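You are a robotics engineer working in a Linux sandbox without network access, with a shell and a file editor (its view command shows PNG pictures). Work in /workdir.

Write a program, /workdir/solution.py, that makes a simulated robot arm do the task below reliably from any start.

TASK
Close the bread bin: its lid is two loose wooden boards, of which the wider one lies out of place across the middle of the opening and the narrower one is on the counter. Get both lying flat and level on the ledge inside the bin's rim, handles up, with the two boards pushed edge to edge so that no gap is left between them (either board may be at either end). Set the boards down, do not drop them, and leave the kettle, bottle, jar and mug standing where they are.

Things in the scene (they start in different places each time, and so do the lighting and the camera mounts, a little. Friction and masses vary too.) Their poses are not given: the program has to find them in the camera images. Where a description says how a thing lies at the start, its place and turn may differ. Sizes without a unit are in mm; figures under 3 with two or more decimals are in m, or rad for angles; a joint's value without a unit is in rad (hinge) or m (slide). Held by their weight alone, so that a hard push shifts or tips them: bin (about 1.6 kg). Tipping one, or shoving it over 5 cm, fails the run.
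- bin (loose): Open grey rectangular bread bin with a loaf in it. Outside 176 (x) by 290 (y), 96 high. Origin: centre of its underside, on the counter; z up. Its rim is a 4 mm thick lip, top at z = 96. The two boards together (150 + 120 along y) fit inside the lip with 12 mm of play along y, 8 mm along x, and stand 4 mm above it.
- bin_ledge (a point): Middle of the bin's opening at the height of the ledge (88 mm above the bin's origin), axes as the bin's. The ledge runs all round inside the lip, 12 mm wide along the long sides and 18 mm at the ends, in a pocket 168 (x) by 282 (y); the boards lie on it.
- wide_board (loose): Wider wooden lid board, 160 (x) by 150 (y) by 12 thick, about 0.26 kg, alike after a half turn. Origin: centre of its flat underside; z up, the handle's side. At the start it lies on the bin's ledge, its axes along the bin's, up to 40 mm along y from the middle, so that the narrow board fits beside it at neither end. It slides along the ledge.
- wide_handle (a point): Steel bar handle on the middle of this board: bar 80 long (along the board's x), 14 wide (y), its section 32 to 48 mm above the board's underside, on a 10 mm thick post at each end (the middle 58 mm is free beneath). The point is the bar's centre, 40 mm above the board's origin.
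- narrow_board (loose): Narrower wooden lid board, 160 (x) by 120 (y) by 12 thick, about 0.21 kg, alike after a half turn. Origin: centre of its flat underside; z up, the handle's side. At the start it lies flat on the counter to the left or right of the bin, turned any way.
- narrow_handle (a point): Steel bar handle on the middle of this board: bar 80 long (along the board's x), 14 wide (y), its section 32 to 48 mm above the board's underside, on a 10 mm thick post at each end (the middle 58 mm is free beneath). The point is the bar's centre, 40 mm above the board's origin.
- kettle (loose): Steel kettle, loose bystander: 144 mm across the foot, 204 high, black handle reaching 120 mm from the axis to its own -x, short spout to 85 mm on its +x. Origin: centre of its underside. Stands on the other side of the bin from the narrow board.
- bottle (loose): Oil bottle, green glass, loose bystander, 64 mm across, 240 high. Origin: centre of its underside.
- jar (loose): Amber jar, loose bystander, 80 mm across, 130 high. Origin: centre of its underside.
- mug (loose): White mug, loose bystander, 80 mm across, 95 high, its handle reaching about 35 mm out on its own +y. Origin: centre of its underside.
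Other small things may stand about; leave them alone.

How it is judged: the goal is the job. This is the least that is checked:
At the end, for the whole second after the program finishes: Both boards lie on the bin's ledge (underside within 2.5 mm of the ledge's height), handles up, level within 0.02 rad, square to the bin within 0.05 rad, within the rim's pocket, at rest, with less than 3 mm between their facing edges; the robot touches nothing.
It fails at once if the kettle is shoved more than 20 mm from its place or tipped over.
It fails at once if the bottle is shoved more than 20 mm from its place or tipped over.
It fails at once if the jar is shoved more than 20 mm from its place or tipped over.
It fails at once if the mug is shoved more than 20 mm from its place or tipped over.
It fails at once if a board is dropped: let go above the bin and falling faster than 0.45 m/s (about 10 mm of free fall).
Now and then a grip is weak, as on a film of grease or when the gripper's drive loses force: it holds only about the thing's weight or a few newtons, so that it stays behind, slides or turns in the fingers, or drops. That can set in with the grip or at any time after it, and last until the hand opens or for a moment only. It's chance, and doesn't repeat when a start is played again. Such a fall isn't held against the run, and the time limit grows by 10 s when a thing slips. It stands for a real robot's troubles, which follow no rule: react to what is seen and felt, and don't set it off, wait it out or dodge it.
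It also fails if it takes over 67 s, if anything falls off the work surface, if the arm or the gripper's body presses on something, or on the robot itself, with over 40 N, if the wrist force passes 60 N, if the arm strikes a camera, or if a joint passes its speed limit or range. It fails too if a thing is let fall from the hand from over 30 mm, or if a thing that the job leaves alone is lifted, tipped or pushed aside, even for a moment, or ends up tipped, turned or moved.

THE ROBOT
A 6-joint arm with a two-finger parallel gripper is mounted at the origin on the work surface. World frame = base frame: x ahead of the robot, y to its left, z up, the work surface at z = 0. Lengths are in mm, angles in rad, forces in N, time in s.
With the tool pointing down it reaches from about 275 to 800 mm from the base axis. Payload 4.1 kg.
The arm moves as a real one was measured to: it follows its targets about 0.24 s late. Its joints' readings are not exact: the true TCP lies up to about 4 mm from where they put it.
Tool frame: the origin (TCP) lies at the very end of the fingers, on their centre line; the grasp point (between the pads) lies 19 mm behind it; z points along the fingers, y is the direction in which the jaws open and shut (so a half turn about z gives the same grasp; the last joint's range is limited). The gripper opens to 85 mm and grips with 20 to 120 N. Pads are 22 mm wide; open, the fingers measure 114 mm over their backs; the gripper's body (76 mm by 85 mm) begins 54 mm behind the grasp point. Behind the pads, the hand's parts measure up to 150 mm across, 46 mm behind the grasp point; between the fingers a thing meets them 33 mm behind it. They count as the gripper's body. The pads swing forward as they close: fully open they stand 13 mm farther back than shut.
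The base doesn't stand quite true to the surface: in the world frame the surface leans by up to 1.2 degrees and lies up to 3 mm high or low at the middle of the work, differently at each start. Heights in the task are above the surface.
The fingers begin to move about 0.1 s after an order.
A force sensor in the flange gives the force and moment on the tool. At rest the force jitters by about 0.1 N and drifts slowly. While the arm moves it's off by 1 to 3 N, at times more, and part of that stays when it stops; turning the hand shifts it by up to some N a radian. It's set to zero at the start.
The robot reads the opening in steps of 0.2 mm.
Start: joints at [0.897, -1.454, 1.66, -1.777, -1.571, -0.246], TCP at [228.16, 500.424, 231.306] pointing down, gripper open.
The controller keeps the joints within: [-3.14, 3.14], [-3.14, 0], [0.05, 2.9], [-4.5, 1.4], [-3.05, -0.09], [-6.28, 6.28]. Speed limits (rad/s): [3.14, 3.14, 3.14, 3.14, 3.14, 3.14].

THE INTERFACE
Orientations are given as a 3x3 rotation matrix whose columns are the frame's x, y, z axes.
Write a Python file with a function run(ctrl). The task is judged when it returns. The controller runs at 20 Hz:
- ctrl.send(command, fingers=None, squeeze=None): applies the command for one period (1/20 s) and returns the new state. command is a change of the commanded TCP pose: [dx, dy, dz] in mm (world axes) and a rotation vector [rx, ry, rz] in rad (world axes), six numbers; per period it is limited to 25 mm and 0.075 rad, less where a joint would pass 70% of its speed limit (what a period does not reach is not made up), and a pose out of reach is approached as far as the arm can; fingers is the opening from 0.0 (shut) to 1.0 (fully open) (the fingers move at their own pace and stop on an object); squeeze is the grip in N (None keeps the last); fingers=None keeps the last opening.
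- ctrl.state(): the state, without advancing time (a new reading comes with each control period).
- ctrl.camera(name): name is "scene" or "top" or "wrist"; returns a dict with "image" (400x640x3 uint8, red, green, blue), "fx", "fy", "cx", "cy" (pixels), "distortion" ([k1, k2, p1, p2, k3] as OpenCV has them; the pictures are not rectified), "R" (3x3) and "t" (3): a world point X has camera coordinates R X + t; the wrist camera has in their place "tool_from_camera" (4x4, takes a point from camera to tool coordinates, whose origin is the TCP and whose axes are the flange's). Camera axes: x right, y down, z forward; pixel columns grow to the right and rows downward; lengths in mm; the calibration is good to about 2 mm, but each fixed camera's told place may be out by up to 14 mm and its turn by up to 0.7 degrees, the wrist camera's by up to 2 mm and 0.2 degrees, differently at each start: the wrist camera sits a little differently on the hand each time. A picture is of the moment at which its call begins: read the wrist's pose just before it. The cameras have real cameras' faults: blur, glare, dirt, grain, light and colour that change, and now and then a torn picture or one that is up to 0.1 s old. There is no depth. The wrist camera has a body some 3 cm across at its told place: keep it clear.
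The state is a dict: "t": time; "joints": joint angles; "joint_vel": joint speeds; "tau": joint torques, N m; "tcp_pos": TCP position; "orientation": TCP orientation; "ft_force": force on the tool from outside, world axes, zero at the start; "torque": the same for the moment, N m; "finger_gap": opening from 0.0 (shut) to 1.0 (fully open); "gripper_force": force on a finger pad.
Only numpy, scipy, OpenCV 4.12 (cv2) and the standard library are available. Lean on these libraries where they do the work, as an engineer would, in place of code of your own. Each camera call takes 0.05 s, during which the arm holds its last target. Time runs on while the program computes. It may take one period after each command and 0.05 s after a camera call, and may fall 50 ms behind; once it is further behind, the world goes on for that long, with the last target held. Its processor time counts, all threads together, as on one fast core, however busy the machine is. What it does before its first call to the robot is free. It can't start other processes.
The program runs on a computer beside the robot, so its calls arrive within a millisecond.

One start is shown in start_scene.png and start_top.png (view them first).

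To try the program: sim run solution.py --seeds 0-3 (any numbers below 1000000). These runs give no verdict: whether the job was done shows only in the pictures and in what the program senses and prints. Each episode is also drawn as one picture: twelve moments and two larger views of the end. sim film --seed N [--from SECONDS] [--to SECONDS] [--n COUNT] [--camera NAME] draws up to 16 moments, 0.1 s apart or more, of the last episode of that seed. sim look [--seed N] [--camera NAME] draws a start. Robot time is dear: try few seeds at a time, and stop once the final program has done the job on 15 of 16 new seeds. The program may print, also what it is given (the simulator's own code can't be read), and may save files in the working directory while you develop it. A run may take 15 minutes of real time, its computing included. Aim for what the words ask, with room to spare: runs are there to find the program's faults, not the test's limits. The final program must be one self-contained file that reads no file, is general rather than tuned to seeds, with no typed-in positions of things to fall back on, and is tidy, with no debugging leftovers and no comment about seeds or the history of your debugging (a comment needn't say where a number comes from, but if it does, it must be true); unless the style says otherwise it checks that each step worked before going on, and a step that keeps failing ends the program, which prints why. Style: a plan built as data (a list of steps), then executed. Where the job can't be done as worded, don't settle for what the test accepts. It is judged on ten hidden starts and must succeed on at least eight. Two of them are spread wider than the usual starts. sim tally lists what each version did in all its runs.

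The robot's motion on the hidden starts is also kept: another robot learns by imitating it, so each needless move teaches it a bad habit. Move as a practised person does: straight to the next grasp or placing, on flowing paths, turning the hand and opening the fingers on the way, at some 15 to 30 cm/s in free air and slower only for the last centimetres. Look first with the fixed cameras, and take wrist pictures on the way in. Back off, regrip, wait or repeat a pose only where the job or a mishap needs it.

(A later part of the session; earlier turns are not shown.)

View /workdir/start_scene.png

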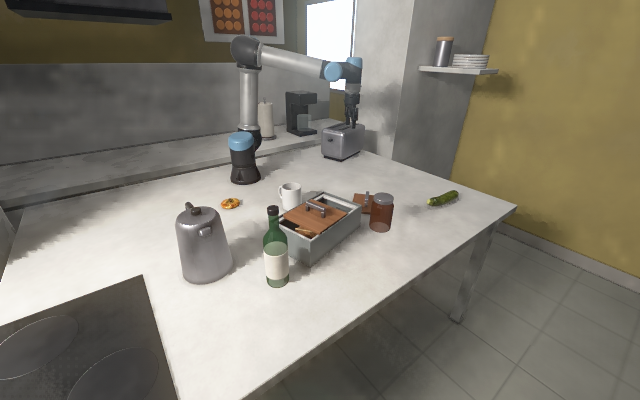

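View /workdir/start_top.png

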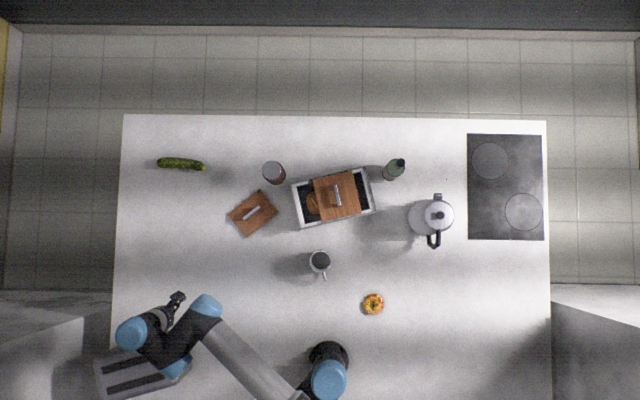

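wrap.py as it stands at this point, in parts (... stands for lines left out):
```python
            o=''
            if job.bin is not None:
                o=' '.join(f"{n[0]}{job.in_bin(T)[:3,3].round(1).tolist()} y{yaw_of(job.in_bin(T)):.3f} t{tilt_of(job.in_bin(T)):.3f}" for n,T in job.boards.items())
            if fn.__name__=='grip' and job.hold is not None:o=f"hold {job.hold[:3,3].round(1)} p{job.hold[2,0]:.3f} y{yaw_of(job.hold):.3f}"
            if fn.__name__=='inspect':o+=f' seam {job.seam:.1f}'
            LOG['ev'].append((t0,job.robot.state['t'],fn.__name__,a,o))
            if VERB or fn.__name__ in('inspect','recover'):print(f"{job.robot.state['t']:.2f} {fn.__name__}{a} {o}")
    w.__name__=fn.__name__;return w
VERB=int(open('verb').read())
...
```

```bash
cd /workdir; cat > show.py <<'E'
import pickle,sys
from solution import *
L=pickle.load(open(f'L/{sys.argv[1]}.pk','rb'))
sel=[int(a) for a in sys.argv[2].split(',')] if len(sys.argv)>2 else []
def tool(s):
    T=np.eye(4);T[:3,:3]=s['orientation'];T[:3,3]=s['tcp_pos'];return T
ims={}
for i,name,T,q in L['fits']:
    n,s,sh=L['pics'][i]
    if n!='wrist':continue
    hand=length(T[:3,3])<100
    if not sel:print(i,f"t{s['t']:.2f}",s['tcp_pos'].round(),name,'H' if hand else '',T[:3,3].round(1),f"yaw {yaw_of(T):.3f}",T[:2,2].round(3),f"q{q:.2f}")
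    if i in sel:
        v=View(sh,np.eye(4) if hand else tool(s))
        if i not in ims:
            im=sh['image'][...,::-1].astype(np.float32);im=np.clip(im*max(1,170/np.percentile(im,85)),0,255).astype(np.uint8);ims[i]=cv2.resize(im,None,fx=1.5,fy=1.5)
        eye=apply(np.linalg.inv(T),v.eye)
        for e in(bin_edges(eye) if name=='bin' else board_edges(name,eye)):
            P=apply(T,e.points)
            for p in v.project(P[v.sees(P)]): cv2.circle(ims[i],tuple(((p+.5)*1.5-.5).round().astype(int).tolist()),1,(0,255,0) if name!='bin' else (0,0,255),-1)
if sel:
    I=[ims[i] for i in sel]+[0*ims[sel[0]]]*(len(sel)%2)
    cv2.imwrite('m.png',np.vstack([np.hstack(I[i:i+2]) for i in range(0,len(I),2)]))
E
python show.py 2158030 | head -60; echo; python show.py 2158165 | head -50
```

```text
2 t2.38 [545. 124. 238.] wide  [613.6  33.8  93.4] yaw -0.329 [-0.058 -0.058] q0.84
2 t2.38 [545. 124. 238.] bin  [608.2   7.3   3.2] yaw -0.337 [-0.059 -0.058] q0.81
3 t2.58 [577.  85. 236.] wide  [615.1  34.2  95.8] yaw -0.331 [-0.057 -0.112] q0.93
3 t2.58 [577.  85. 236.] bin  [607.8  10.5   4. ] yaw -0.343 [-0.056 -0.111] q0.63
4 t2.77 [597.  56. 224.] wide  [615.4  33.7  91.2] yaw -0.324 [-0.047 -0.083] q0.99
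4 t2.77 [597.  56. 224.] bin  [6.051e+02 7.300e+00 1.000e-01] yaw -0.322 [-0.046 -0.083] q0.80
5 t2.98 [609.  39. 197.] wide  [614.6  33.2  89.2] yaw -0.324 [-0.043 -0.085] q0.99
5 t2.98 [609.  39. 197.] bin  [602.3   6.3  -2. ] yaw -0.309 [-0.043 -0.084] q0.72
6 t3.17 [613.  34. 162.] wide  [613.6  33.   88.4] yaw -0.322 [-0.037 -0.081] q0.99
6 t3.17 [613.  34. 162.] bin  [600.7   5.9  -2.7] yaw -0.304 [-0.037 -0.081] q0.71
7 t4.03 [614.  31. 112.] wide H [-1.9  4.9 23.4] yaw 0.000 [ 0.001 -0.   ] q1.00
8 t5.62 [621.  57. 112.] wide  [622.1  53.7  88.1] yaw -0.321 [-0.044 -0.082] q0.59
9 t7.08 [621.  57. 274.] bin  [602.8   6.6  -1.9] yaw -0.313 [-0.043 -0.083] q0.91
9 t7.08 [621.  57. 274.] wide  [622.5  56.5  91.2] yaw -0.320 [-0.043 -0.08 ] q0.96
9 t7.08 [621.  57. 274.] narrow  [ 559.7 -293.9   -7.5] yaw 1.255 [-0.017  0.003] q0.91
10 t8.32 [ 582. -173.  275.] narrow  [ 563.5 -287.7    4.6] yaw 1.302 [-0.021  0.007] q0.98
11 t8.53 [ 573. -223.  274.] narrow  [ 562.5 -288.7    2.8] yaw 1.301 [-0.013  0.001] q1.00
12 t8.72 [ 568. -258.  268.] narrow  [ 562.4 -288.7    1. ] yaw 1.308 [-0.012 -0.026] q1.00
13 t8.93 [ 564. -279.  244.] narrow  [ 5.619e+02 -2.884e+02  2.000e-01] yaw 1.307 [-0.01  -0.013] q1.00
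14 t9.12 [ 563. -287.  206.] narrow  [ 5.617e+02 -2.880e+02  1.000e-01] yaw 1.306 [-0.009  0.004] q1.00
15 t9.32 [ 563. -289.  162.] narrow  [ 561.6 -287.9   -0.6] yaw 1.305 [-0.009 -0.002] q1.00
16 t9.53 [ 563. -289.  118.] narrow  [ 560.8 -287.6   -9.8] yaw 1.303 [-0.006  0.001] q0.99
17 t9.72 [ 562. -289.   77.] narrow  [ 560.1 -286.8   -1. ] yaw 1.302 [-0.005  0.007] q0.94
18 t10.62 [ 561. -288.   21.] narrow H [ 0.5  1.3 23. ] yaw -0.001 [-0.002  0.001] q1.00
19 t11.43 [ 561. -286.  121.] narrow H [ 0.5  1.3 24.1] yaw -0.001 [-0.013  0.001] q1.00
20 t11.72 [ 549. -262.  162.] narrow H [ 0.8  1.2 24.8] yaw -0.001 [-0.02   0.001] q1.00
21 t12.03 [ 530. -217.  170.] narrow H [ 0.9  1.2 25.4] yaw -0.001 [-0.031  0.001] q1.00
22 t12.32 [ 527. -167.  171.] narrow H [ 1.1  1.2 24.7] yaw -0.001 [-0.024  0.001] q0.81
23 t12.62 [ 547. -120.  172.] narrow H [ 1.5  1.1 23. ] yaw -0.001 [-0.005  0.001] q0.51
24 t12.93 [568. -85. 160.] narrow H [ 0.9  1.1 24.2] yaw -0.001 [-0.014  0.001] q0.89
25 t14.12 [575. -75. 122.] narrow H [ 1.7  1.1 23.3] yaw -0.002 [-0.016  0.001] q1.00
26 t14.43 [570. -83. 150.] narrow H [ 0.8  1.1 24.4] yaw -0.002 [-0.021  0.001] q0.75
27 t14.72 [ 548. -117.  168.] narrow H [ 0.5  1.1 24.1] yaw -0.002 [-0.021  0.001] q0.83
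28 t15.03 [ 528. -165.  170.] narrow H [ 1.1  1.2 23.4] yaw -0.000 [-0.018  0.001] q0.96
29 t15.32 [ 532. -218.  170.] narrow H [-0.7  1.2 24.9] yaw -0.000 [-0.011  0.001] q0.13
30 t15.62 [ 551. -265.  166.] narrow H [ 0.8  1.2 23.6] yaw 0.001 [-0.006  0.001] q1.00
31 t15.93 [ 560. -285.  131.] narrow H [ 0.2  1.3 23.5] yaw 0.002 [0.007 0.001] q1.00
32 t16.23 [ 561. -287.   76.] narrow H [ 0.4  1.3 23.2] yaw 0.002 [0.006 0.001] q1.00
33 t16.52 [ 561. -287.   45.] narrow H [ 0.6  1.3 23.5] yaw 0.002 [-0.005  0.001] q1.00
34 t16.82 [ 561. -287.   31.] narrow H [ 0.8  1.3 23.4] yaw 0.001 [-0.008  0.001] q1.00
35 t17.12 [ 561. -287.   25.] narrow H [ 0.4  1.4 23.2] yaw 0.001 [-0.001  0.001] q1.00
36 t17.43 [ 561. -287.   22.] narrow H [ 0.3  1.4 23.4] yaw 0.001 [0.002 0.001] q1.00
37 t17.77 [ 561. -287.   21.] narrow  [ 560.1 -287.3   -2.1] yaw 1.305 [-0.007 -0.002] q1.00
38 t18.32 [ 560. -287.   20.] narrow H [-0.2  1.7 22.6] yaw -0.002 [ 0.007 -0.001] q1.00
39 t19.12 [ 560. -286.  120.] narrow H [-0.1  1.7 22.7] yaw -0.002 [ 0.001 -0.001] q1.00
40 t19.43 [ 548. -262.  162.] narrow H [-0.3  1.7 22.9] yaw -0.003 [ 0.003 -0.001] q1.00
41 t19.73 [ 529. -215.  170.] narrow H [-0.7  1.6 22.6] yaw -0.004 [ 0.01  -0.001] q1.00
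42 t20.02 [ 529. -162.  170.] narrow H [-0.6  1.6 23.3] yaw -0.005 [-0.005 -0.   ] q0.85
43 t20.32 [ 551. -114.  170.] narrow H [-0.2  1.5 23.5] yaw -0.005 [-0.009 -0.   ] q0.75
44 t20.62 [571. -82. 153.] narrow H [ 0.1  1.5 24.1] yaw -0.005 [-0.014 -0.   ] q0.62

2 t2.64 [632.  86. 239.] wide  [708.2 -12.   86.2] yaw -0.291 [-0.031 -0.03 ] q0.91
2 t2.64 [632.  86. 239.] bin  [706.4 -26.7  -2.4] yaw -0.280 [-0.031 -0.029] q0.91
3 t2.84 [667.  48. 237.] wide  [709.6 -11.1  89.8] yaw -0.294 [-0.021 -0.059] q0.97
3 t2.84 [667.  48. 237.] bin  [ 7.055e+02 -2.500e+01  7.000e-01] yaw -0.286 [-0.021 -0.058] q0.87
4 t3.04 [689.  17. 226.] wide  [709.  -11.   88.6] yaw -0.286 [-0.017 -0.039] q0.90
4 t3.04 [689.  17. 226.] bin  [ 7.046e+02 -2.700e+01 -2.000e-01] yaw -0.276 [-0.017 -0.039] q0.87
5 t3.24 [702.  -3. 201.] wide  [708.1 -11.3  87.3] yaw -0.284 [-0.015 -0.039] q0.94
5 t3.24 [702.  -3. 201.] bin  [703.6 -27.7  -1.5] yaw -0.274 [-0.015 -0.039] q0.83
6 t3.44 [708. -10. 166.] wide  [707.5 -11.   85.8] yaw -0.285 [-0.024 -0.033] q0.98
6 t3.44 [708. -10. 166.] bin  [703.5 -28.7  -3. ] yaw -0.273 [-0.024 -0.033] q0.89
7 t4.34 [708. -12. 110.] wide H [-2.3  3.8 17.8] yaw -0.005 [ 0.08 -0.  ] q0.85
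8 t6.09 [720.  29. 103.] wide H [-4.   3.7 17.6] yaw -0.005 [0.042 0.   ] q0.82
9 t6.34 [720.  29. 102.] wide  [717.2  27.9  85.3] yaw -0.277 [-0.048 -0.028] q0.97
10 t8.19 [ 549. -228.  200.] narrow  [ 480.4 -336.5  -15. ] yaw -0.523 [-0.017  0.011] q0.99
11 t8.39 [ 521. -271.  198.] narrow  [ 480.9 -333.6  -11.5] yaw -0.523 [-0.016  0.009] q0.99
12 t8.59 [ 499. -305.  180.] narrow  [ 480.9 -332.2   -7.5] yaw -0.520 [-0.013  0.004] q0.99
13 t8.79 [ 487. -326.  151.] narrow  [ 478.5 -335.1  -13.9] yaw -0.520 [-0.012  0.003] q0.99
14 t8.99 [ 482. -333.  112.] narrow  [ 479.7 -331.6   -7.4] yaw -0.514 [-0.008 -0.003] q1.00
15 t9.19 [ 481. -334.   72.] narrow  [ 479.3 -331.3   -7.7] yaw -0.514 [-0.007 -0.004] q1.00
16 t10.09 [ 479. -332.   15.] narrow H [-0.8  0.9 22.5] yaw 0.001 [-0.001  0.   ] q1.00
17 t10.89 [ 480. -333.  117.] narrow H [-0.6  1.  22.6] yaw 0.001 [-0.015  0.   ] q1.00
18 t11.19 [ 480. -333.  193.] narrow H [-0.5  1.  22.6] yaw 0.001 [-0.013  0.   ] q1.00
19 t11.49 [ 481. -329.  259.] narrow H [-0.6  1.  22.4] yaw 0.002 [-0.004  0.   ] q1.00
20 t11.79 [ 493. -295.  291.] narrow H [-0.7  1.  22.3] yaw 0.002 [0.001 0.   ] q1.00
21 t12.09 [ 519. -234.  295.] narrow H [-0.8  1.  22.7] yaw 0.001 [-0.004  0.   ] q1.00
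22 t12.39 [ 562. -178.  296.] narrow H [-0.6  1.  22.5] yaw 0.001 [0.007 0.   ] q0.94
23 t12.69 [ 620. -138.  296.] narrow H [-0.5  1.1 22.5] yaw 0.002 [0.011 0.   ] q0.83
24 t12.99 [ 667. -113.  287.] narrow H [-0.6  1.1 22.7] yaw 0.003 [0.007 0.   ] q0.74
25 t13.29 [ 681. -106.  242.] narrow H [-0.7  1.1 23.2] yaw 0.003 [0. 0.] q0.81
26 t13.59 [ 682. -105.  177.] narrow H [ 0.3  1.1 33.6] yaw 0.003 [-0.137 -0.   ] q0.50
27 t17.14 [703. -28. 233.] bin  [703.8 -27.1  -1.4] yaw -0.275 [-0.017 -0.039] q0.00
27 t17.14 [703. -28. 233.] wide  [719.2  33.3  80.6] yaw -0.280 [-0.037 -0.037] q1.00
27 t17.14 [703. -28. 233.] narrow  [ 684.1 -103.2   79.2] yaw -0.275 [-0.017 -0.039] q0.94
28 t17.19 [704. -28. 233.] bin  [703.8 -27.1  -1.4] yaw -0.275 [-0.017 -0.039] q0.00
28 t17.19 [704. -28. 233.] wide  [718.8  31.9  84.1] yaw -0.278 [-0.026 -0.037] q0.99
28 t17.19 [704. -28. 233.] narrow  [ 682.9 -107.7   70.7] yaw -0.276 [-0.016 -0.04 ] q0.98
29 t17.24 [704. -28. 233.] bin  [703.8 -27.1  -1.4] yaw -0.275 [-0.017 -0.039] q0.00
29 t17.24 [704. -28. 233.] wide  [718.8  31.8  84.2] yaw -0.277 [-0.022 -0.037] q0.99
29 t17.24 [704. -28. 233.] narrow  [ 683.6 -105.2   75.5] yaw -0.276 [-0.016 -0.042] q0.64
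30 t18.14 [704. -27. 273.] bin  [703.8 -27.1  -1.4] yaw -0.275 [-0.017 -0.039] q0.00
30 t18.14 [704. -27. 273.] wide  [719.1  31.9  85.4] yaw -0.273 [-0.012 -0.047] q0.99
30 t18.14 [704. -27. 273.] narrow  [ 684.6 -103.3   79.3] yaw -0.274 [-0.018 -0.037] q0.92
31 t18.34 [704. -28. 275.] narrow  [ 685.2 -101.3   82.7] yaw -0.275 [-0.018 -0.032] q0.97
32 t18.54 [702. -36. 275.] narrow  [ 684.9 -102.2   81. ] yaw -0.276 [-0.022 -0.029] q0.98
33 t18.74 [696. -57. 276.] narrow  [ 684.9 -101.7   82.3] yaw -0.279 [-0.021 -0.027] q0.98
34 t18.94 [691. -80. 269.] narrow  [ 684.5 -100.9   84.2] yaw -0.275 [-0.025 -0.024] q0.98
35 t19.14 [687. -95. 244.] narrow  [ 684.4 -100.2   86.4] yaw -0.277 [-0.017 -0.024] q1.00
36 t19.34 [ 686. -101.  205.] narrow  [ 683.9 -101.    73.1] yaw -0.275 [-0.016 -0.024] q1.00
37 t19.54 [ 685. -102.  165.] narrow  [683.4 -99.4  80.9] yaw -0.281 [-0.024 -0.021] q0.88
38 t20.44 [ 684. -101.  104.] narrow H [-1.6  2.2 19.4] yaw 0.001 [-0.001 -0.   ] q1.00
```

```bash
cd /workdir; python show.py 2158165 7,9,28,26; 
```

View /workdir/m.png

View /workdir/pics/film_23_2.png

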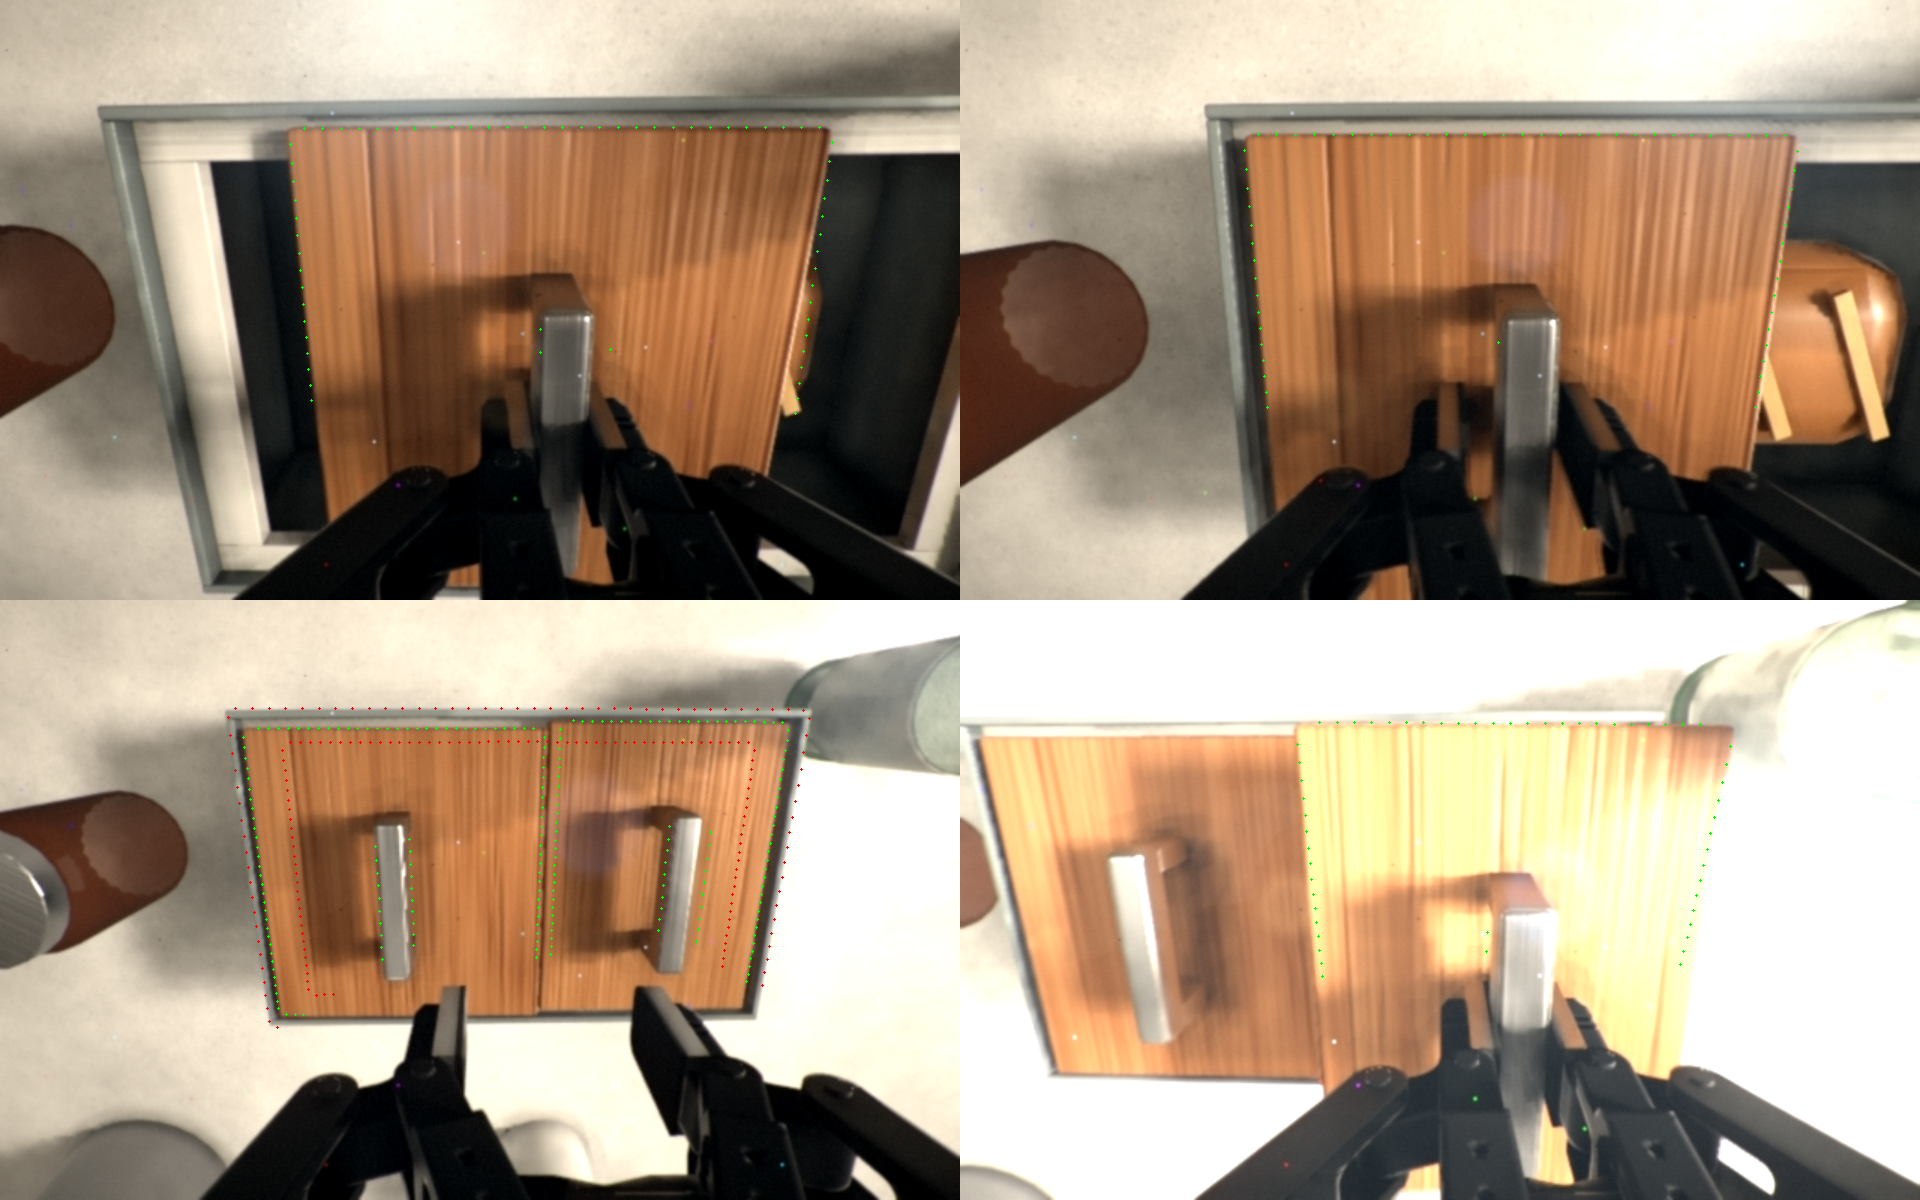

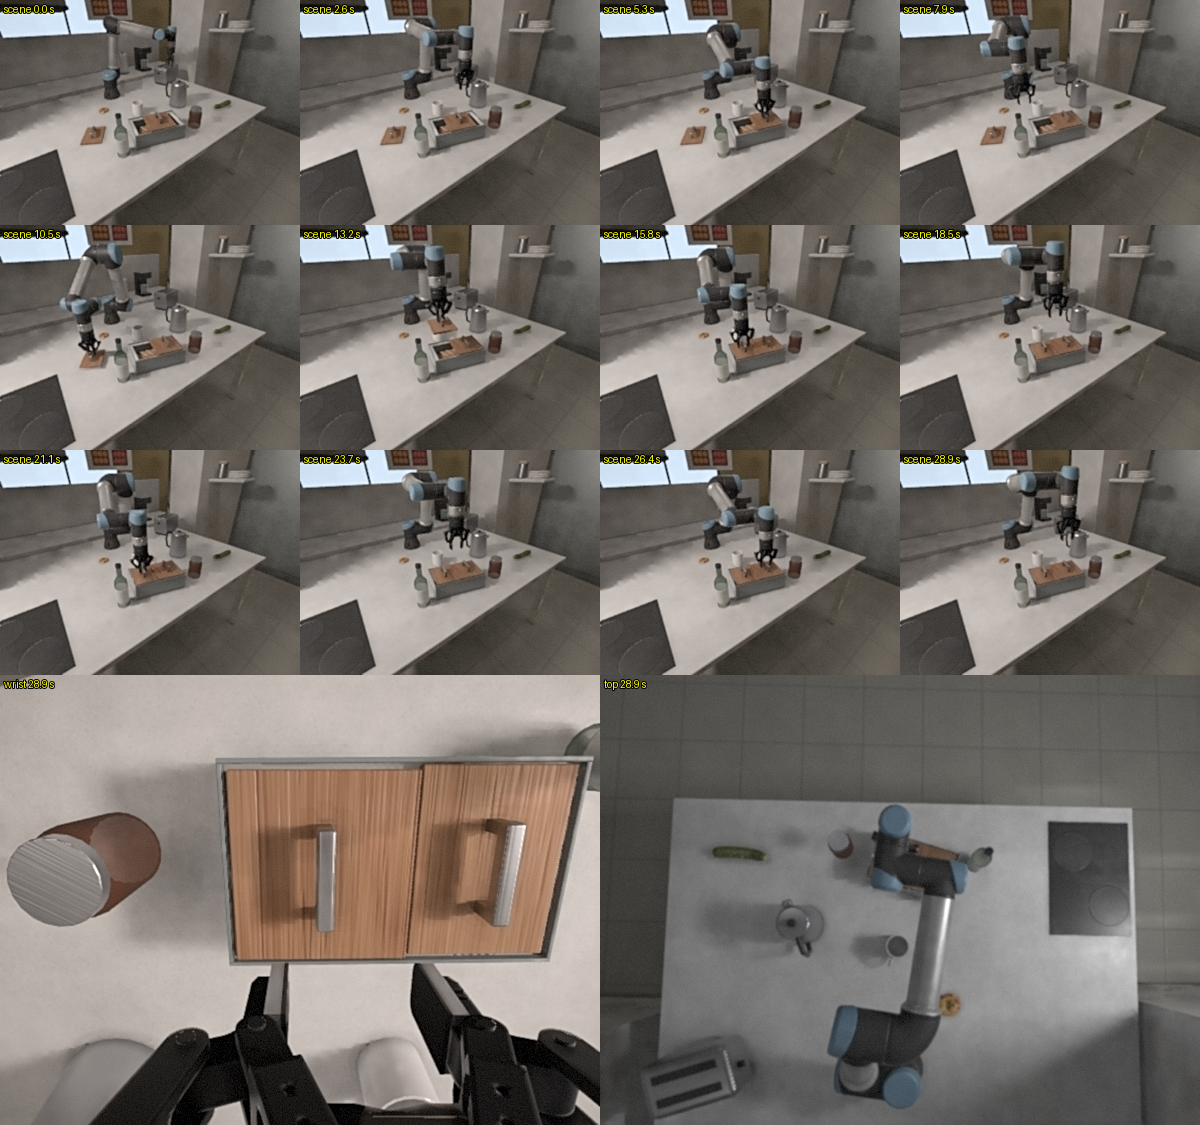

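```bash
cd /workdir; python - <<'E'
s=open('solution.py').read()
a=s.index('# ---------------------------------------------------------------- the job');b=s.index('# ---------------------------------------------------------------- the plan')
s=s[:a]+'''# ---------------------------------------------------------------- the job

class Job:
    """What is known of the scene, and the steps that act on it."""

    def __init__(self, ctrl):
        self.robot = Robot(ctrl)
        self.bin = None
        self.boards = {}        # where each board last lay
        self.rough = set()      # the boards that only the fixed cameras have seen
        self.bottles = []
        self.towards = None     # along the bin, to the wide board's end
        self.seam = np.inf      # the gap seen between the boards
        self.in_work = None     # the name of the board being worked on
        self.hold = None        # its pose in the tool's frame, while it is gripped

    # ------------------------------------------------------------ what is known

    @property
    def end(self):
        """The sign of the bin's y at the wide board's end."""
        return np.sign(self.bin[:3, 1] @ self.towards)

    def others(self, name):
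        return {other: T for other, T in self.boards.items() if other != name}

    def in_bin(self, T):
        return between(self.bin, facing(T, self.bin))

    def seated(self, name):
        """Whether a board lies level and square on the ledge."""
        T = self.in_bin(self.boards[name])
        return (abs(T[2, 3] - LEDGE_Z) < LANDING_TOLERANCE and tilt_of(T) < 0.035 and abs(yaw_of(T)) < 0.05
                and abs(T[0, 3]) < POCKET_X - BOARD_X + 1.5 and abs(T[1, 3]) < POCKET_Y - BOARD_Y[name] + 2.5)

    def inner_edge(self, name):
        """The edge of a board that faces the other, measured along the bin towards the wide board's end."""
        return self.end * self.in_bin(self.boards[name])[1, 3] + BOARD_Y[name] * (-1 if name == "wide" else 1)

    def play_for_narrow(self):
        return POCKET_Y + self.inner_edge("wide") - 2 * BOARD_Y["narrow"]

    def closed(self):
        return self.seated("wide") and self.seated("narrow") and self.seam < 1.8

    def place_for(self, name):
        """The wide board goes to its end, the narrow one to the middle of the room beside it."""
        y = POCKET_Y - END_GAP - BOARD_Y["wide"] if name == "wide" else (self.inner_edge("wide") - POCKET_Y) / 2
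        place = self.bin @ pose([0, self.end * y, LEDGE_Z])
        return facing(place, self.boards[name]) if self.seated(name) else place

    # ------------------------------------------------------------ seeing

    def see_board(self, view, name, guess):
        """Fit a board near its guess; one that is only roughly known is first found by its bar."""
        if name in self.rough:
            ticks = np.arange(-110, 111, 5.0)
            points = grid(guess[0, 3] + ticks, guess[1, 3] + ticks, guess[2, 3] + BAR_TOP)
            bar = find_bars(view, points, [yaw_of(guess)], 1)[0]
            guess = board_under(view, bar, guess[2, 3])
        return fit_board(view, name, guess, (14, 5, 3), LYING, {} if self.rough else self.others(name))

    def note_board(self, name, T):
        """Take a board's pose from the wrist camera. The first one shows how far out the fixed cameras are."""
        if name == "wide" and name in self.rough:
            shift = T[:3, 3] - self.boards[name][:3, 3]
            self.bin, self.boards["narrow"] = pose(shift) @ self.bin, pose(shift) @ self.boards["narrow"]
            self.bottles = [bottle + shift[:2] for bottle in self.bottles]
        self.rough.discard(name)
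        self.boards[name] = T

    def see_hold(self, guess, doubt):
        """Fit the held board in the tool's frame."""
        view = View(self.robot.ctrl.camera("wrist"), np.eye(4))
        return fit_board(view, self.in_work, guess, (12, 4), doubt)

    def see_lid(self, view):
        """Refit the bin and the boards near where they are thought to be; return the boards not found there."""
        fit = fit_bin(view, self.bin, self.boards)
        if fit.quality > GOOD_FIT:
            self.bin = fit.pose
        missing = []
        for name, guess in self.boards.items():
            doubt = AT_KNOWN_HEIGHT if self.seated(name) else LYING
            fit = fit_board(view, name, guess, (12, 5, 3), doubt, self.others(name))
            if fit.quality > SURE_FIT:
                self.note_board(name, fit.pose)
            else:
                missing.append(name)
        self.seam = np.inf if missing else seam_width(view, facing(self.boards["wide"], self.bin), -self.end)
        return missing

    # ------------------------------------------------------------ moving

    def safest(self, routes, balls):
        """The first of the routes that keeps well clear of the bottle, or else one of the clearest."""
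        clear = np.array([clearance(route, balls, self.bottles) for route in routes])
        return routes[np.argmax(clear >= min(25, clear.max() - 4))]

    def arcs(self, goal, heights, rise, fall):
        """Routes up, across and down to a goal at each height: direct, then swerving to either side.
        rise and fall are the radii of the first and the last bend."""
        start = self.robot.target
        a, b = start[:3, 3], goal[:3, 3]
        sideways = np.cross(Z, b - a) / max(length((b - a)[:2]), 1.0)
        routes = []
        for height, swerve in product(heights, (0, 45, -45, 90, -90)):
            height = max(height, a[2], b[2])
            up, over = np.append(a[:2], height), np.append(b[:2], height)
            corners = [(up, rise), (over, fall)]
            if swerve:
                corners.insert(1, ((up + over) / 2 + swerve * sideways, 120.0))
            routes.append(make_route(start, goal, corners, max(height - a[2] - rise, 0), max(height - b[2] - fall, 0)))
        return routes

    def route_to_bar(self, name):
        """A route for the open hand, ending in a descent along the board's own vertical."""
        start, board = self.robot.target, facing(self.boards[name], self.bin)
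        goals = [board @ GRIP, board @ HALF_TURN @ GRIP]
        if tilt_of(board) > 0.2:
            goal = max(goals, key=lambda T: T[2, 0])    # the camera goes on the uphill side
            above = apply(goal, -130 * Z)
            height = max(start[2, 3], above[2])
            return make_route(start, goal, [(np.append(above[:2], height), 60.0), (above, 40.0)], 0, 110)
        if length(board[:2, 3] - start[:2, 3]) < 25 and start[2, 3] < board[2, 3] + 130:
            goal = facing(board, start) @ GRIP
            return make_route(start, goal, [(np.append(goal[:2, 3], start[2, 3]), 15.0)], 0, 20)
        heights = (max(board[2, 3] + 150, 200), OVER_ALL_Z)
        return self.safest([route for goal in goals for route in self.arcs(goal, heights, 55, 75)], HAND_BALLS)

    def route_with_board(self, goal):
        """A route for the loaded hand: straight down if it is over the goal already, else lifted across."""
        start = self.robot.target
        if length(goal[:2, 3] - start[:2, 3]) < 25 and length(change(start, goal)[3:]) < 0.1 and not self.resting():
            return make_route(start, goal, [(np.append(goal[:2, 3], start[2, 3]), 15.0)], 0, OVERRUN + 15)
        outline = np.vstack([side_points(side, BOARD_X, BOARD_Y[self.in_work], 0, 20.0) for side in SIDES])
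        balls = np.vstack([HAND_BALLS, np.column_stack([apply(self.hold, outline), np.full(len(outline), 4)])])
        heights = [self.bin[2, 3] + z + GRIP_HEIGHT for z in (CARRY_Z, OVER_ALL_Z)]
        return self.safest(self.arcs(goal, heights, 45, 32), balls)

    def resting(self):
        """Whether the held board is still where it was gripped."""
        return length(self.robot.tool[:3, 3] - (self.boards[self.in_work] @ GRIP)[:3, 3]) < 6

    def pressing_goal(self, place):
        """The tool's pose that would put the held board a little way below a place."""
        return pose(-OVERRUN * Z) @ place @ np.linalg.inv(self.hold)

    def check_grip(self):
        if not self.robot.holds_bar:
            self.robot.halt()
            raise Mishap(f"the {self.in_work} board slipped out of the fingers")

    def slide(self, place):
        """Ease the held board along the ledge, just clear of it, and lower it until it is felt to land."""
        start, goal = self.robot.target, self.pressing_goal(place)
        corners = [(start[:3, 3] + HOP * Z, 12.0), (goal[:3, 3] + (OVERRUN + HOP) * Z, 4.0)]
        self.robot.follow(make_route(start, goal, corners, 0, OVERRUN + 10), watch=lambda _: self.check_grip(),
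                          press=-Z, overrun=OVERRUN)

    def carry(self, place, fresh_grip):
        """Carry the held board to a place, watching how it sits in the hand, and lower it until it is felt to
        land. If a fresh grip slides during the lift that is a mishap; a later slip is allowed for."""
        robot, start, gripped = self.robot, self.robot.target, self.hold
        first = self.see_hold(gripped, JUST_GRIPPED)
        reference = first.pose if first.quality > SURE_FIT else gripped
        slips = [np.zeros(6)] * 2

        def watch(may_look):
            self.check_grip()
            lifting = length(robot.target[:2, 3] - start[:2, 3]) < 25 and robot.target[2, 3] > start[2, 3]
            if not may_look or not (lifting or robot.target[2, 3] > place[2, 3] + GRIP_HEIGHT + 25):
                return None
            fit = self.see_hold(changed(reference, slips[-1]), BETWEEN_PADS)
            if fit.quality < SURE_FIT:
                return None
            slips.append(change(reference, fit.pose) * [1, 0, 1, 0, 1, 0])
            slip = slips[-1] if lifting else np.median(slips[-3:], 0)
            slid = length(slip[:3]) > 4 or length(slip[3:]) > 0.06
            self.hold = changed(gripped, slip) if slid else gripped
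            if slid and lifting and fresh_grip:
                robot.halt()
                raise Mishap(f"the {self.in_work} board slides in the fingers")
            return self.pressing_goal(place)

        robot.follow(self.route_with_board(self.pressing_goal(place)), watch=watch, every=5, press=-Z, overrun=OVERRUN)

    def open_hand(self):
        self.robot.send(gap=OPEN_GAP)
        if not self.robot.wait(lambda: self.robot.gap > 2 * BAR_Y + 10, 1.0):
            raise Mishap("the fingers do not open")
        self.hold = None

    def rise_over(self, point, height, like):
        """Lift the empty hand, pointing down and turned like another pose, to where it sees round a point."""
        start = self.robot.target
        goal = pose(np.append(point[:2], height), yaw_of(like) * Z) @ pose(-25 * X, np.pi * X)
        rise = max(height - start[2, 3] - 50, 1)
        self.robot.follow(make_route(start, goal, [(np.append(start[:2, 3], height), rise)], 50), OPEN_GAP)
        self.robot.settle(2.0)

    # ------------------------------------------------------------ steps

    def survey(self):
        """Find both boards, the bin and the bottle, roughly, with the fixed cameras."""
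        top, side = (View(self.robot.ctrl.camera(name)) for name in ("top", "scene"))
        xs, ys = np.arange(150, 950, 5.0), np.arange(-650, 650, 5.0)
        bars = find_bars(top, grid(xs, ys, LEDGE_Z), np.arange(20) * np.pi / 20, 3)
        wides, narrows = ([fit_board(top, name, board_under(top, bar, z), (14, 7), AT_KNOWN_HEIGHT) for bar in bars]
                          for name, z in (("wide", LEDGE_Z), ("narrow", 0)))
        bins = [fit_bin(top, guess_bin(top, wide.pose), {"wide": wide.pose}) for wide in wides]
        w, n = max(permutations(range(len(bars)), 2), key=lambda pair: (
            wides[pair[0]].quality + bins[pair[0]].quality + narrows[pair[1]].quality - 0.1 * sum(pair)))
        if min(wides[w].quality, narrows[n].quality) < 0.55 or length(change(bars[w], bars[n])[:3]) < 140:
            raise Mishap("the top camera does not show both boards clearly")
        self.boards = {"wide": wides[w].pose, "narrow": narrows[n].pose}
        self.rough = set(self.boards)
        self.bin = facing(bins[w].pose, np.eye(4))
        self.bottles = find_bottles(top, side, xs, ys)
        self.towards = self.bin[:3, 1] * (-1 if self.in_bin(self.boards["narrow"])[1, 3] > 0 else 1)

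    def reach(self, name):
        """Bring the open fingers round a board's bar, steering by wrist pictures taken on the way."""
        robot, self.in_work = self.robot, name
        route = self.route_to_bar(name)
        self.boards[name] = route.poses[-1] @ GRIP
        with_bin = name == "wide" and self.seated(name) and not self.seated("narrow")
        seen, bins_from_board = [], []

        def watch(may_look):
            away = between(self.boards[name] @ GRIP, robot.tool)[:3, 3]
            if name in self.rough and length(away) < 60:
                robot.halt()
                raise Mishap(f"the wrist camera does not show the {name} board")
            if not may_look or length(away[:2]) > 110 or length(away) < 40:
                return None
            view = robot.look()
            fit = self.see_board(view, name, self.boards[name])
            if fit.quality < GOOD_FIT:
                return None
            seen.append(fit.pose)
            self.note_board(name, steady_pose(seen))
            if with_bin:
                bin_fit = fit_bin(view, guess_bin(view, fit.pose), {name: fit.pose})
                if bin_fit.quality > 0.65:
                    bins_from_board.append(between(fit.pose, bin_fit.pose))
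            return self.boards[name] @ GRIP

        robot.follow(route, OPEN_GAP, watch, every=3)
        if with_bin and seen:
            if not bins_from_board:
                raise Mishap("the wrist camera does not show the bin")
            self.bin = self.boards[name] @ median_pose(bins_from_board[-4:])
        robot.settle(6.0)

    def grip(self, name):
        """Close on the bar; the pads centre the board and square it."""
        robot = self.robot
        robot.wait(lambda: robot.gap < 2 * BAR_Y + 3, 1.0, gap=0.0, squeeze=SQUEEZE)
        robot.send()
        if not robot.holds_bar:
            raise Mishap(f"the fingers missed the {name} board's bar")
        self.hold = pose(between(robot.tool, self.boards[name])[:3, 3] * [1, 0, 1], np.pi * X)

    def put_in_place(self, name):
        """Set the held board on the ledge."""
        place = self.place_for(name)
        if self.seated(name):
            self.slide(place)
        else:
            self.carry(place, fresh_grip=True)
        off = change(place, self.robot.tool @ self.hold)
        if off[2] > LANDING_TOLERANCE or length(off[:2]) > 4:
            raise Mishap(f"the {name} board did not land on the ledge")
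        self.boards[name] = pose([off[0], off[1], 0]) @ place

    def push_together(self):
        """Slide the narrow board along the ledge until it has met the wide one."""
        robot, along = self.robot, self.end * self.bin[:3, 1]
        seam = max(self.inner_edge("wide") - self.inner_edge("narrow"), 0)
        start = pose(0.3 * Z) @ robot.target
        robot.send(start)
        robot.follow(make_route(start, pose((seam + PUSH_THROUGH) * along) @ start), press=along, overrun=PUSH_THROUGH)
        travel = change(start, robot.tool)[:3] @ along
        self.boards["narrow"] = pose(travel * along) @ self.boards["narrow"]
        self.boards["wide"] = pose(max(travel - seam, 0) * along) @ self.boards["wide"]
        if travel < seam - 2:
            raise Mishap("the narrow board stuck short of the wide one")

    def release(self, name):
        """Let go, and see that the board stays where it was put."""
        self.open_hand()
        for _ in range(2):
            fit = fit_board(self.robot.look(), name, self.boards[name], (8, 3), AT_KNOWN_HEIGHT, self.others(name))
            if fit.quality > 0.55 and length(change(fit.pose, self.boards[name])[:2]) < 4.5:
                return
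        raise Mishap(f"the {name} board is not where it was put")

    def inspect(self):
        """Draw the hand up and away, and check the lid from above."""
        self.rise_over(self.bin[:3, 3], self.bin[2, 3] + 240, facing(self.bin, self.robot.target))
        for _ in range(TRIES):
            self.see_lid(self.robot.look())
            if self.closed():
                return
        raise Mishap("the lid is not shut")

    def recover(self):
        """Put back what is still held, then find again the board that was being worked on."""
        robot, name = self.robot, self.in_work
        if self.hold is not None and robot.holds_bar:
            if self.seated(name):
                self.slide(self.boards[name])
            elif not self.resting():
                self.carry(self.boards[name], fresh_grip=False)
        self.open_hand()
        self.seam = np.inf
        if not self.rough and not self.seated(name) and length(change(robot.tool, self.boards[name])[:2]) < 25:
            robot.settle(2.0)
            fit = fit_board(robot.look(), name, self.boards[name], (12, 5, 3), LYING)
            if fit.quality > SURE_FIT and abs(change(fit.pose, self.boards[name])[2]) < 4:
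                self.boards[name] = fit.pose
                return
        for point in (robot.target[:3, 3], self.bin[:3, 3], self.boards[name][:3, 3]):
            self.rise_over(point, OVER_ALL_Z, robot.target)
            for _ in range(2):
                view = robot.look()
                if name not in self.see_lid(view):
                    return
                fit = search_board(view, name, self.others(name))
                if fit.quality > GOOD_FIT:
                    self.note_board(name, fit.pose)
                    return
        raise Mishap(f"the {name} board cannot be found lying handle up")


'''+s[b:]
s=s.replace('job.room_for_narrow()','job.play_for_narrow()').replace('from itertools import product','from itertools import permutations, product')
s=s.replace('''GOOD_FIT = 0.75
''','''HOP = 4.5                   # how far a board is raised to move it along the ledge
OVERRUN = 5.0               # how far past the expected touch a set-down may go
LANDING_TOLERANCE = 5.5     # a board that lands higher than this has met the lip
GOOD_FIT, SURE_FIT = 0.75, 0.85
''')
s=s.replace('LYING = (30, 30, 20, 0.02, 0.02, 0.3)','LYING = (30, 30, 20, 0.0005, 0.0005, 0.3)').replace('(30, 30, 0.05, 0.001, 0.001, 0.3)','(30, 30, 0.02, 0.0005, 0.0005, 0.3)').replace('JUST_GRIPPED = (10, 2, 10, 0.001, 0.05, 0.01)','JUST_GRIPPED = (10, 2, 10, 0.001, 0.02, 0.01)').replace('(10, 0.1, 10, 0.001, 0.1, 0.002)','(10, 0.05, 10, 0.0005, 0.1, 0.0005)')
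s=s.replace('''HALF_TURN = pose(turn''','''def steady_pose(poses):
    """The best pose from a descent's pictures. A stale picture makes a thing seem too low, and is left out."""
    poses = poses[-5:]
    heights = sorted(T[2, 3] for T in poses)
    usual = heights[-2] if len(poses) > 2 else heights[-1]
    return median_pose([T for T in poses if abs(T[2, 3] - usual) < 3][-3:])


HALF_TURN = pose(turn''')
s=s.replace('''            if length(force - usual) > BUMP_FORCE:
''','''            if (usual - force) @ (B[:3, 3] - A[:3, 3]) > BUMP_FORCE * route.distance[1]:
''')
s=s.replace('''        done, speed, periods, untouched = 0.0, 0.0, 0, None''','''        done, speed, untouched = 0.0, 0.0, None''')
s=s.replace('''    best = Fit(None, 0.0)
    for lean, bar in product([0 * Z] + [0.6 * side for side in SIDES], bars):
        guess = board_under(view, bar, max(bar[2, 3] - BAR_TOP, 60 * length(lean)), lean)
        fit = fit_board(view, name, guess, (24, 12, 6, 3), ANY_WAY, others)
''','''    best = Fit(None, 0.0)
    for (lean, doubt), bar in product([(0 * Z, LYING), (0 * Z, ANY_WAY)] + [(0.6 * s, ANY_WAY) for s in SIDES], bars):
        guess = board_under(view, bar, max(bar[2, 3] - BAR_TOP, 60 * length(lean)), lean)
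        fit = fit_board(view, name, guess, (24, 12, 6, 3), doubt, others)
''')
open('solution.py','w').write(s)
s=open('wrap.py').read()
s=s.replace('''            if fn.__name__=='grip' and job.hold is not None:o=f"hold {job.hold[:3,3].round(1)} p{job.hold[2,0]:.3f} y{yaw_of(job.hold):.3f}"''','''            if fn.__name__=='put_in_place' and job.hold is not None:o+=f" LAND {job.in_bin(job.robot.tool@job.hold)[2,3]-88:.1f} hold {job.hold[:3,3].round(1)}"''')
s=s.replace("in('inspect','recover')","in('inspect','recover','put_in_place')")
open('wrap.py','w').write(s)
E
cat solution.py wrap.py > dev.py; sim run dev.py --seeds 0-3
```

```text
seed 0: ran (43.51 s, 0.16 s of it while the program computed)
  peaks (forces smoothed over 0.04 s; joint_speed as a share of its limit): {'wrist_N': 27.82, 'joint_speed': 0.27}
  printed:
    0.00 survey() w[1.5, 32.6, 88.0] y0.004 t0.000 n[56.1, -283.9, 0.0] y-1.515 t0.000
    3.56 reach('wide',) w[2.9, 34.3, 88.0] y-0.001 t0.000 n[49.0, -283.7, 8.2] y-1.539 t0.000
    3.96 grip('wide',) w[2.9, 34.3, 88.0] y-0.001 t0.000 n[49.0, -283.7, 8.2] y-1.539 t0.000
    5.11 put_in_place('wide',) w[0.2, 62.8, 88.0] y0.000 t0.000 n[49.0, -283.7, 8.2] y-1.539 t0.000 LAND -0.0 hold [-0.2  0.  22.7]
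    5.31 release('wide',) w[0.2, 62.8, 88.0] y0.000 t0.000 n[49.0, -283.7, 8.2] y-1.539 t0.000
    8.26 reach('narrow',) w[0.2, 62.8, 88.0] y0.000 t0.000 n[53.7, -285.1, 2.7] y-1.517 t0.000
    8.66 grip('narrow',) w[0.2, 62.8, 88.0] y0.000 t0.000 n[53.7, -285.1, 2.7] y-1.517 t0.000
    11.71 put_in_place('narrow',) w[0.2, 62.8, 88.0] y0.000 t0.000 n[0.3, -76.6, 88.0] y0.000 t0.000 LAND 4.8 hold [-0.1  0.  22.5]
    12.51 push_together() w[0.2, 64.2, 88.0] y0.000 t0.000 n[0.3, -70.8, 88.0] y0.000 t0.000
    12.71 release('narrow',) w[0.2, 64.2, 88.0] y0.000 t0.000 n[0.3, -70.8, 88.0] y0.000 t0.000
    14.31 inspect() w[0.2, 64.2, 88.0] y0.000 t0.000 n[2.7, -70.8, 88.0] y-0.002 t0.000 seam inf
    14.3 s, inspect: the lid is not shut
    15.51 recover() w[0.2, 64.2, 88.0] y0.000 t0.000 n[2.5, -71.6, 88.0] y-0.008 t0.000
    17.46 reach('narrow',) w[0.2, 64.2, 88.0] y0.000 t0.000 n[2.1, -72.5, 91.6] y0.004 t0.000
    17.86 grip('narrow',) w[0.2, 64.2, 88.0] y0.000 t0.000 n[2.1, -72.5, 91.6] y0.004 t0.000
    17.96 put_in_place('narrow',) w[0.2, 64.2, 88.0] y0.000 t0.000 n[2.1, -72.5, 91.6] y0.004 t0.000 LAND 3.7 hold [-0.2  0.  22.6]
    18.0 s, put_in_place: the narrow board did not land on the ledge
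    20.26 recover() w[0.2, 64.2, 88.0] y0.000 t0.000 n[1.2, -73.8, 91.6] y0.004 t0.000
    21.91 reach('narrow',) w[0.2, 64.2, 88.0] y0.000 t0.000 n[3.0, -73.4, 93.0] y0.006 t0.000
    22.31 grip('narrow',) w[0.2, 64.2, 88.0] y0.000 t0.000 n[3.0, -73.4, 93.0] y0.006 t0.000
    22.41 put_in_place('narrow',) w[0.2, 64.2, 88.0] y0.000 t0.000 n[3.0, -73.4, 88.0] y0.000 t0.000 LAND 5.1 hold [-0.2  0.  22.6]
    23.16 push_together() w[0.2, 65.5, 88.0] y0.000 t0.000 n[3.0, -69.5, 88.0] y0.000 t0.000
    23.36 release('narrow',) w[0.2, 65.5, 88.0] y0.000 t0.000 n[3.0, -69.5, 88.0] y0.000 t0.000
    24.96 inspect() w[-0.7, 68.5, 88.0] y0.004 t0.000 n[4.0, -71.2, 88.0] y0.003 t0.000 seam inf
    25.0 s, inspect: the lid is not shut
    26.16 recover() w[-0.7, 68.5, 88.0] y0.004 t0.000 n[3.1, -70.4, 88.0] y-0.001 t0.000
    28.06 reach('narrow',) w[-0.7, 68.5, 88.0] y0.004 t0.000 n[3.9, -68.2, 95.1] y0.003 t0.000
    28.46 grip('narrow',) w[-0.7, 68.5, 88.0] y0.004 t0.000 n[3.9, -68.2, 95.1] y0.003 t0.000
    29.11 put_in_place('narrow',) w[-0.7, 68.5, 88.0] y0.004 t0.000 n[3.9, -68.2, 95.1] y0.003 t0.000 LAND 45.6 hold [-0.2 -0.  22.6]
    29.1 s, put_in_place: the narrow board slipped out of the fingers
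    30.76 recover() w[-3.4, 69.6, 88.0] y0.008 t0.000 n[2.5, -67.0, 92.2] y0.007 t0.000
    32.71 reach('wide',) w[-1.6, 66.5, 96.9] y0.005 t0.000 n[2.5, -67.0, 92.2] y0.007 t0.000
    33.11 grip('wide',) w[-1.6, 66.5, 96.9] y0.005 t0.000 n[2.5, -67.0, 92.2] y0.007 t0.000
    34.61 put_in_place('wide',) w[-1.6, 66.5, 96.9] y0.005 t0.000 n[2.5, -67.0, 92.2] y0.007 t0.000 LAND 15.5 hold [-0.2  0.  22.5]
    34.6 s, put_in_place: the hand bumped into something
    34.96 recover() w[0.5, 59.0, 97.4] y-0.001 t0.000 n[2.5, -67.0, 92.2] y0.007 t0.000
    35.26 reach('wide',) w[0.5, 59.0, 97.4] y-0.001 t0.000 n[2.5, -67.0, 92.2] y0.007 t0.000
    35.66 grip('wide',) w[0.5, 59.0, 97.4] y-0.001 t0.000 n[2.5, -67.0, 92.2] y0.007 t0.000
    37.31 put_in_place('wide',) w[0.5, 59.0, 97.4] y-0.001 t0.000 n[2.5, -67.0, 92.2] y0.007 t0.000 LAND 8.8 hold [-0.2  0.  22.7]
    37.3 s, put_in_place: the wide board did not land on the ledge
    37.51 recover() w[1.1, 58.7, 96.3] y-0.003 t0.000 n[2.5, -67.0, 92.2] y0.007 t0.000
    37.71 reach('wide',) w[1.1, 58.7, 96.3] y-0.003 t0.000 n[2.5, -67.0, 92.2] y0.007 t0.000
    38.11 grip('wide',) w[1.1, 58.7, 96.3] y-0.003 t0.000 n[2.5, -67.0, 92.2] y0.007 t0.000
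    39.81 put_in_place('wide',) w[1.1, 58.7, 96.3] y-0.003 t0.000 n[2.5, -67.0, 92.2] y0.007 t0.000 LAND 7.7 hold [-0.2  0.  22.6]
    39.8 s, put_in_place: the wide board did not land on the ledge
    40.01 recover() w[0.8, 58.7, 96.3] y-0.003 t0.000 n[2.5, -67.0, 92.2] y0.007 t0.000
    40.21 reach('wide',) w[0.8, 58.7, 96.3] y-0.003 t0.000 n[2.5, -67.0, 92.2] y0.007 t0.000
    40.61 grip('wide',) w[0.8, 58.7, 96.3] y-0.003 t0.000 n[2.5, -67.0, 92.2] y0.007 t0.000
    42.21 put_in_place('wide',) w[0.8, 58.7, 96.3] y-0.003 t0.000 n[2.5, -67.0, 92.2] y0.007 t0.000 LAND 11.5 hold [-0.2  0.  22.4]
    42.2 s, put_in_place: the wide board did not land on the ledge
    Giving up: this step has failed 4 times.
    log 2161132
seed 1: ran (16.17 s, 0.17 s of it while the program computed)
  peaks (forces smoothed over 0.04 s; joint_speed as a share of its limit): {'wrist_N': 15.3, 'joint_speed': 0.21}
  printed:
    0.00 survey() w[-0.6, -7.7, 88.0] y-0.004 t0.000 n[86.3, 264.2, -0.0] y-0.243 t0.000
    3.82 reach('wide',) w[-0.6, -6.2, 88.0] y-0.003 t0.000 n[90.6, 263.4, -1.9] y-0.254 t0.000
    4.22 grip('wide',) w[-0.6, -6.2, 88.0] y-0.003 t0.000 n[90.6, 263.4, -1.9] y-0.254 t0.000
    5.62 put_in_place('wide',) w[0.1, -62.9, 88.0] y0.000 t0.000 n[90.6, 263.4, -1.9] y-0.254 t0.000 LAND -0.3 hold [-0.2 -0.  22.4]
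    5.82 release('wide',) w[0.1, -62.9, 88.0] y0.000 t0.000 n[90.6, 263.4, -1.9] y-0.254 t0.000
    8.77 reach('narrow',) w[0.1, -62.9, 88.0] y0.000 t0.000 n[88.9, 266.8, -0.9] y-0.237 t0.000
    9.17 grip('narrow',) w[0.1, -62.9, 88.0] y0.000 t0.000 n[88.9, 266.8, -0.9] y-0.237 t0.000
    12.32 put_in_place('narrow',) w[0.1, -62.9, 88.0] y0.000 t0.000 n[0.4, 76.3, 88.0] y0.000 t0.000 LAND -0.4 hold [-0.2  0.  22.6]
    13.12 push_together() w[0.1, -64.4, 88.0] y0.000 t0.000 n[0.4, 70.6, 88.0] y0.000 t0.000
    13.32 release('narrow',) w[0.1, -64.4, 88.0] y0.000 t0.000 n[0.4, 70.6, 88.0] y0.000 t0.000
    14.82 inspect() w[0.9, -64.4, 88.0] y0.000 t0.000 n[-1.0, 70.4, 88.0] y-0.000 t0.000 seam 0.0
    The lid is shut.
    log 2160347
seed 2: ran (17.1 s, 0.15 s of it while the program computed)
  peaks (forces smoothed over 0.04 s; joint_speed as a share of its limit): {'wrist_N': 9.92, 'joint_speed': 0.21}
  printed:
    0.00 survey() w[0.8, 19.7, 88.0] y-0.006 t0.000 n[-128.1, -350.6, 0.1] y-0.239 t0.000
    3.90 reach('wide',) w[0.3, 18.4, 88.0] y-0.012 t0.000 n[-133.6, -349.4, 1.9] y-0.256 t0.000
    4.30 grip('wide',) w[0.3, 18.4, 88.0] y-0.012 t0.000 n[-133.6, -349.4, 1.9] y-0.256 t0.000
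    5.55 put_in_place('wide',) w[0.2, 62.7, 88.0] y0.000 t0.000 n[-133.6, -349.4, 1.9] y-0.256 t0.000 LAND 0.4 hold [-0.3  0.  22.6]
    5.75 release('wide',) w[0.2, 62.7, 88.0] y0.000 t0.000 n[-133.6, -349.4, 1.9] y-0.256 t0.000
    9.05 reach('narrow',) w[0.2, 62.7, 88.0] y0.000 t0.000 n[-133.4, -351.8, -5.5] y-0.241 t0.000
    9.45 grip('narrow',) w[0.2, 62.7, 88.0] y0.000 t0.000 n[-133.4, -351.8, -5.5] y-0.241 t0.000
    13.25 put_in_place('narrow',) w[0.2, 62.7, 88.0] y0.000 t0.000 n[0.2, -76.7, 88.0] y0.000 t0.000 LAND -1.9 hold [-0.3 -0.  22.4]
    14.05 push_together() w[0.2, 64.1, 88.0] y0.000 t0.000 n[0.2, -70.9, 88.0] y0.000 t0.000
    14.25 release('narrow',) w[0.2, 64.1, 88.0] y0.000 t0.000 n[0.2, -70.9, 88.0] y0.000 t0.000
    15.75 inspect() w[-0.4, 65.4, 88.0] y0.004 t0.000 n[1.7, -69.8, 88.0] y-0.005 t0.000 seam 0.0
    The lid is shut.
    log 2160353
seed 3: ran (16.92 s, 0.17 s of it while the program computed)
  peaks (forces smoothed over 0.04 s; joint_speed as a share of its limit): {'wrist_N': 8.82, 'joint_speed': 0.46}
  printed:
    0.00 survey() w[-1.9, -5.5, 88.0] y-0.011 t0.000 n[-142.9, -295.5, -0.0] y1.475 t0.000
    4.03 reach('wide',) w[-2.1, -3.8, 88.0] y-0.017 t0.000 n[-147.5, -290.5, 2.5] y1.456 t0.000
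    4.42 grip('wide',) w[-2.1, -3.8, 88.0] y-0.017 t0.000 n[-147.5, -290.5, 2.5] y1.456 t0.000
    5.83 put_in_place('wide',) w[0.1, 62.7, 88.0] y-0.000 t0.000 n[-147.5, -290.5, 2.5] y1.456 t0.000 LAND 0.2 hold [-0.2 -0.  22.6]
    6.03 release('wide',) w[0.1, 62.7, 88.0] y-0.000 t0.000 n[-147.5, -290.5, 2.5] y1.456 t0.000
    9.12 reach('narrow',) w[0.1, 62.7, 88.0] y-0.000 t0.000 n[-148.1, -293.2, -5.0] y1.477 t0.000
    9.53 grip('narrow',) w[0.1, 62.7, 88.0] y-0.000 t0.000 n[-148.1, -293.2, -5.0] y1.477 t0.000
    13.03 put_in_place('narrow',) w[0.1, 62.7, 88.0] y-0.000 t0.000 n[0.1, -76.8, 88.0] y-0.000 t0.000 LAND -0.2 hold [ 0.3 -0.  22.7]
    13.88 push_together() w[0.1, 64.2, 88.0] y-0.000 t0.000 n[0.1, -70.8, 88.0] y-0.000 t0.000
    14.07 release('narrow',) w[0.1, 64.2, 88.0] y-0.000 t0.000 n[0.1, -70.8, 88.0] y-0.000 t0.000
    15.57 inspect() w[-0.2, 63.7, 88.0] y0.008 t0.000 n[4.1, -71.0, 88.0] y-0.009 t0.000 seam 0.0
    The lid is shut.
    log 2160340
seed 0 drawn, picture: /workdir/pics/film_27_0.png
seed 1 drawn, picture: /workdir/pics/film_27_1.png
seed 2 drawn, picture: /workdir/pics/film_27_2.png
seed 3 drawn, picture: /workdir/pics/film_27_3.png
4 run
```

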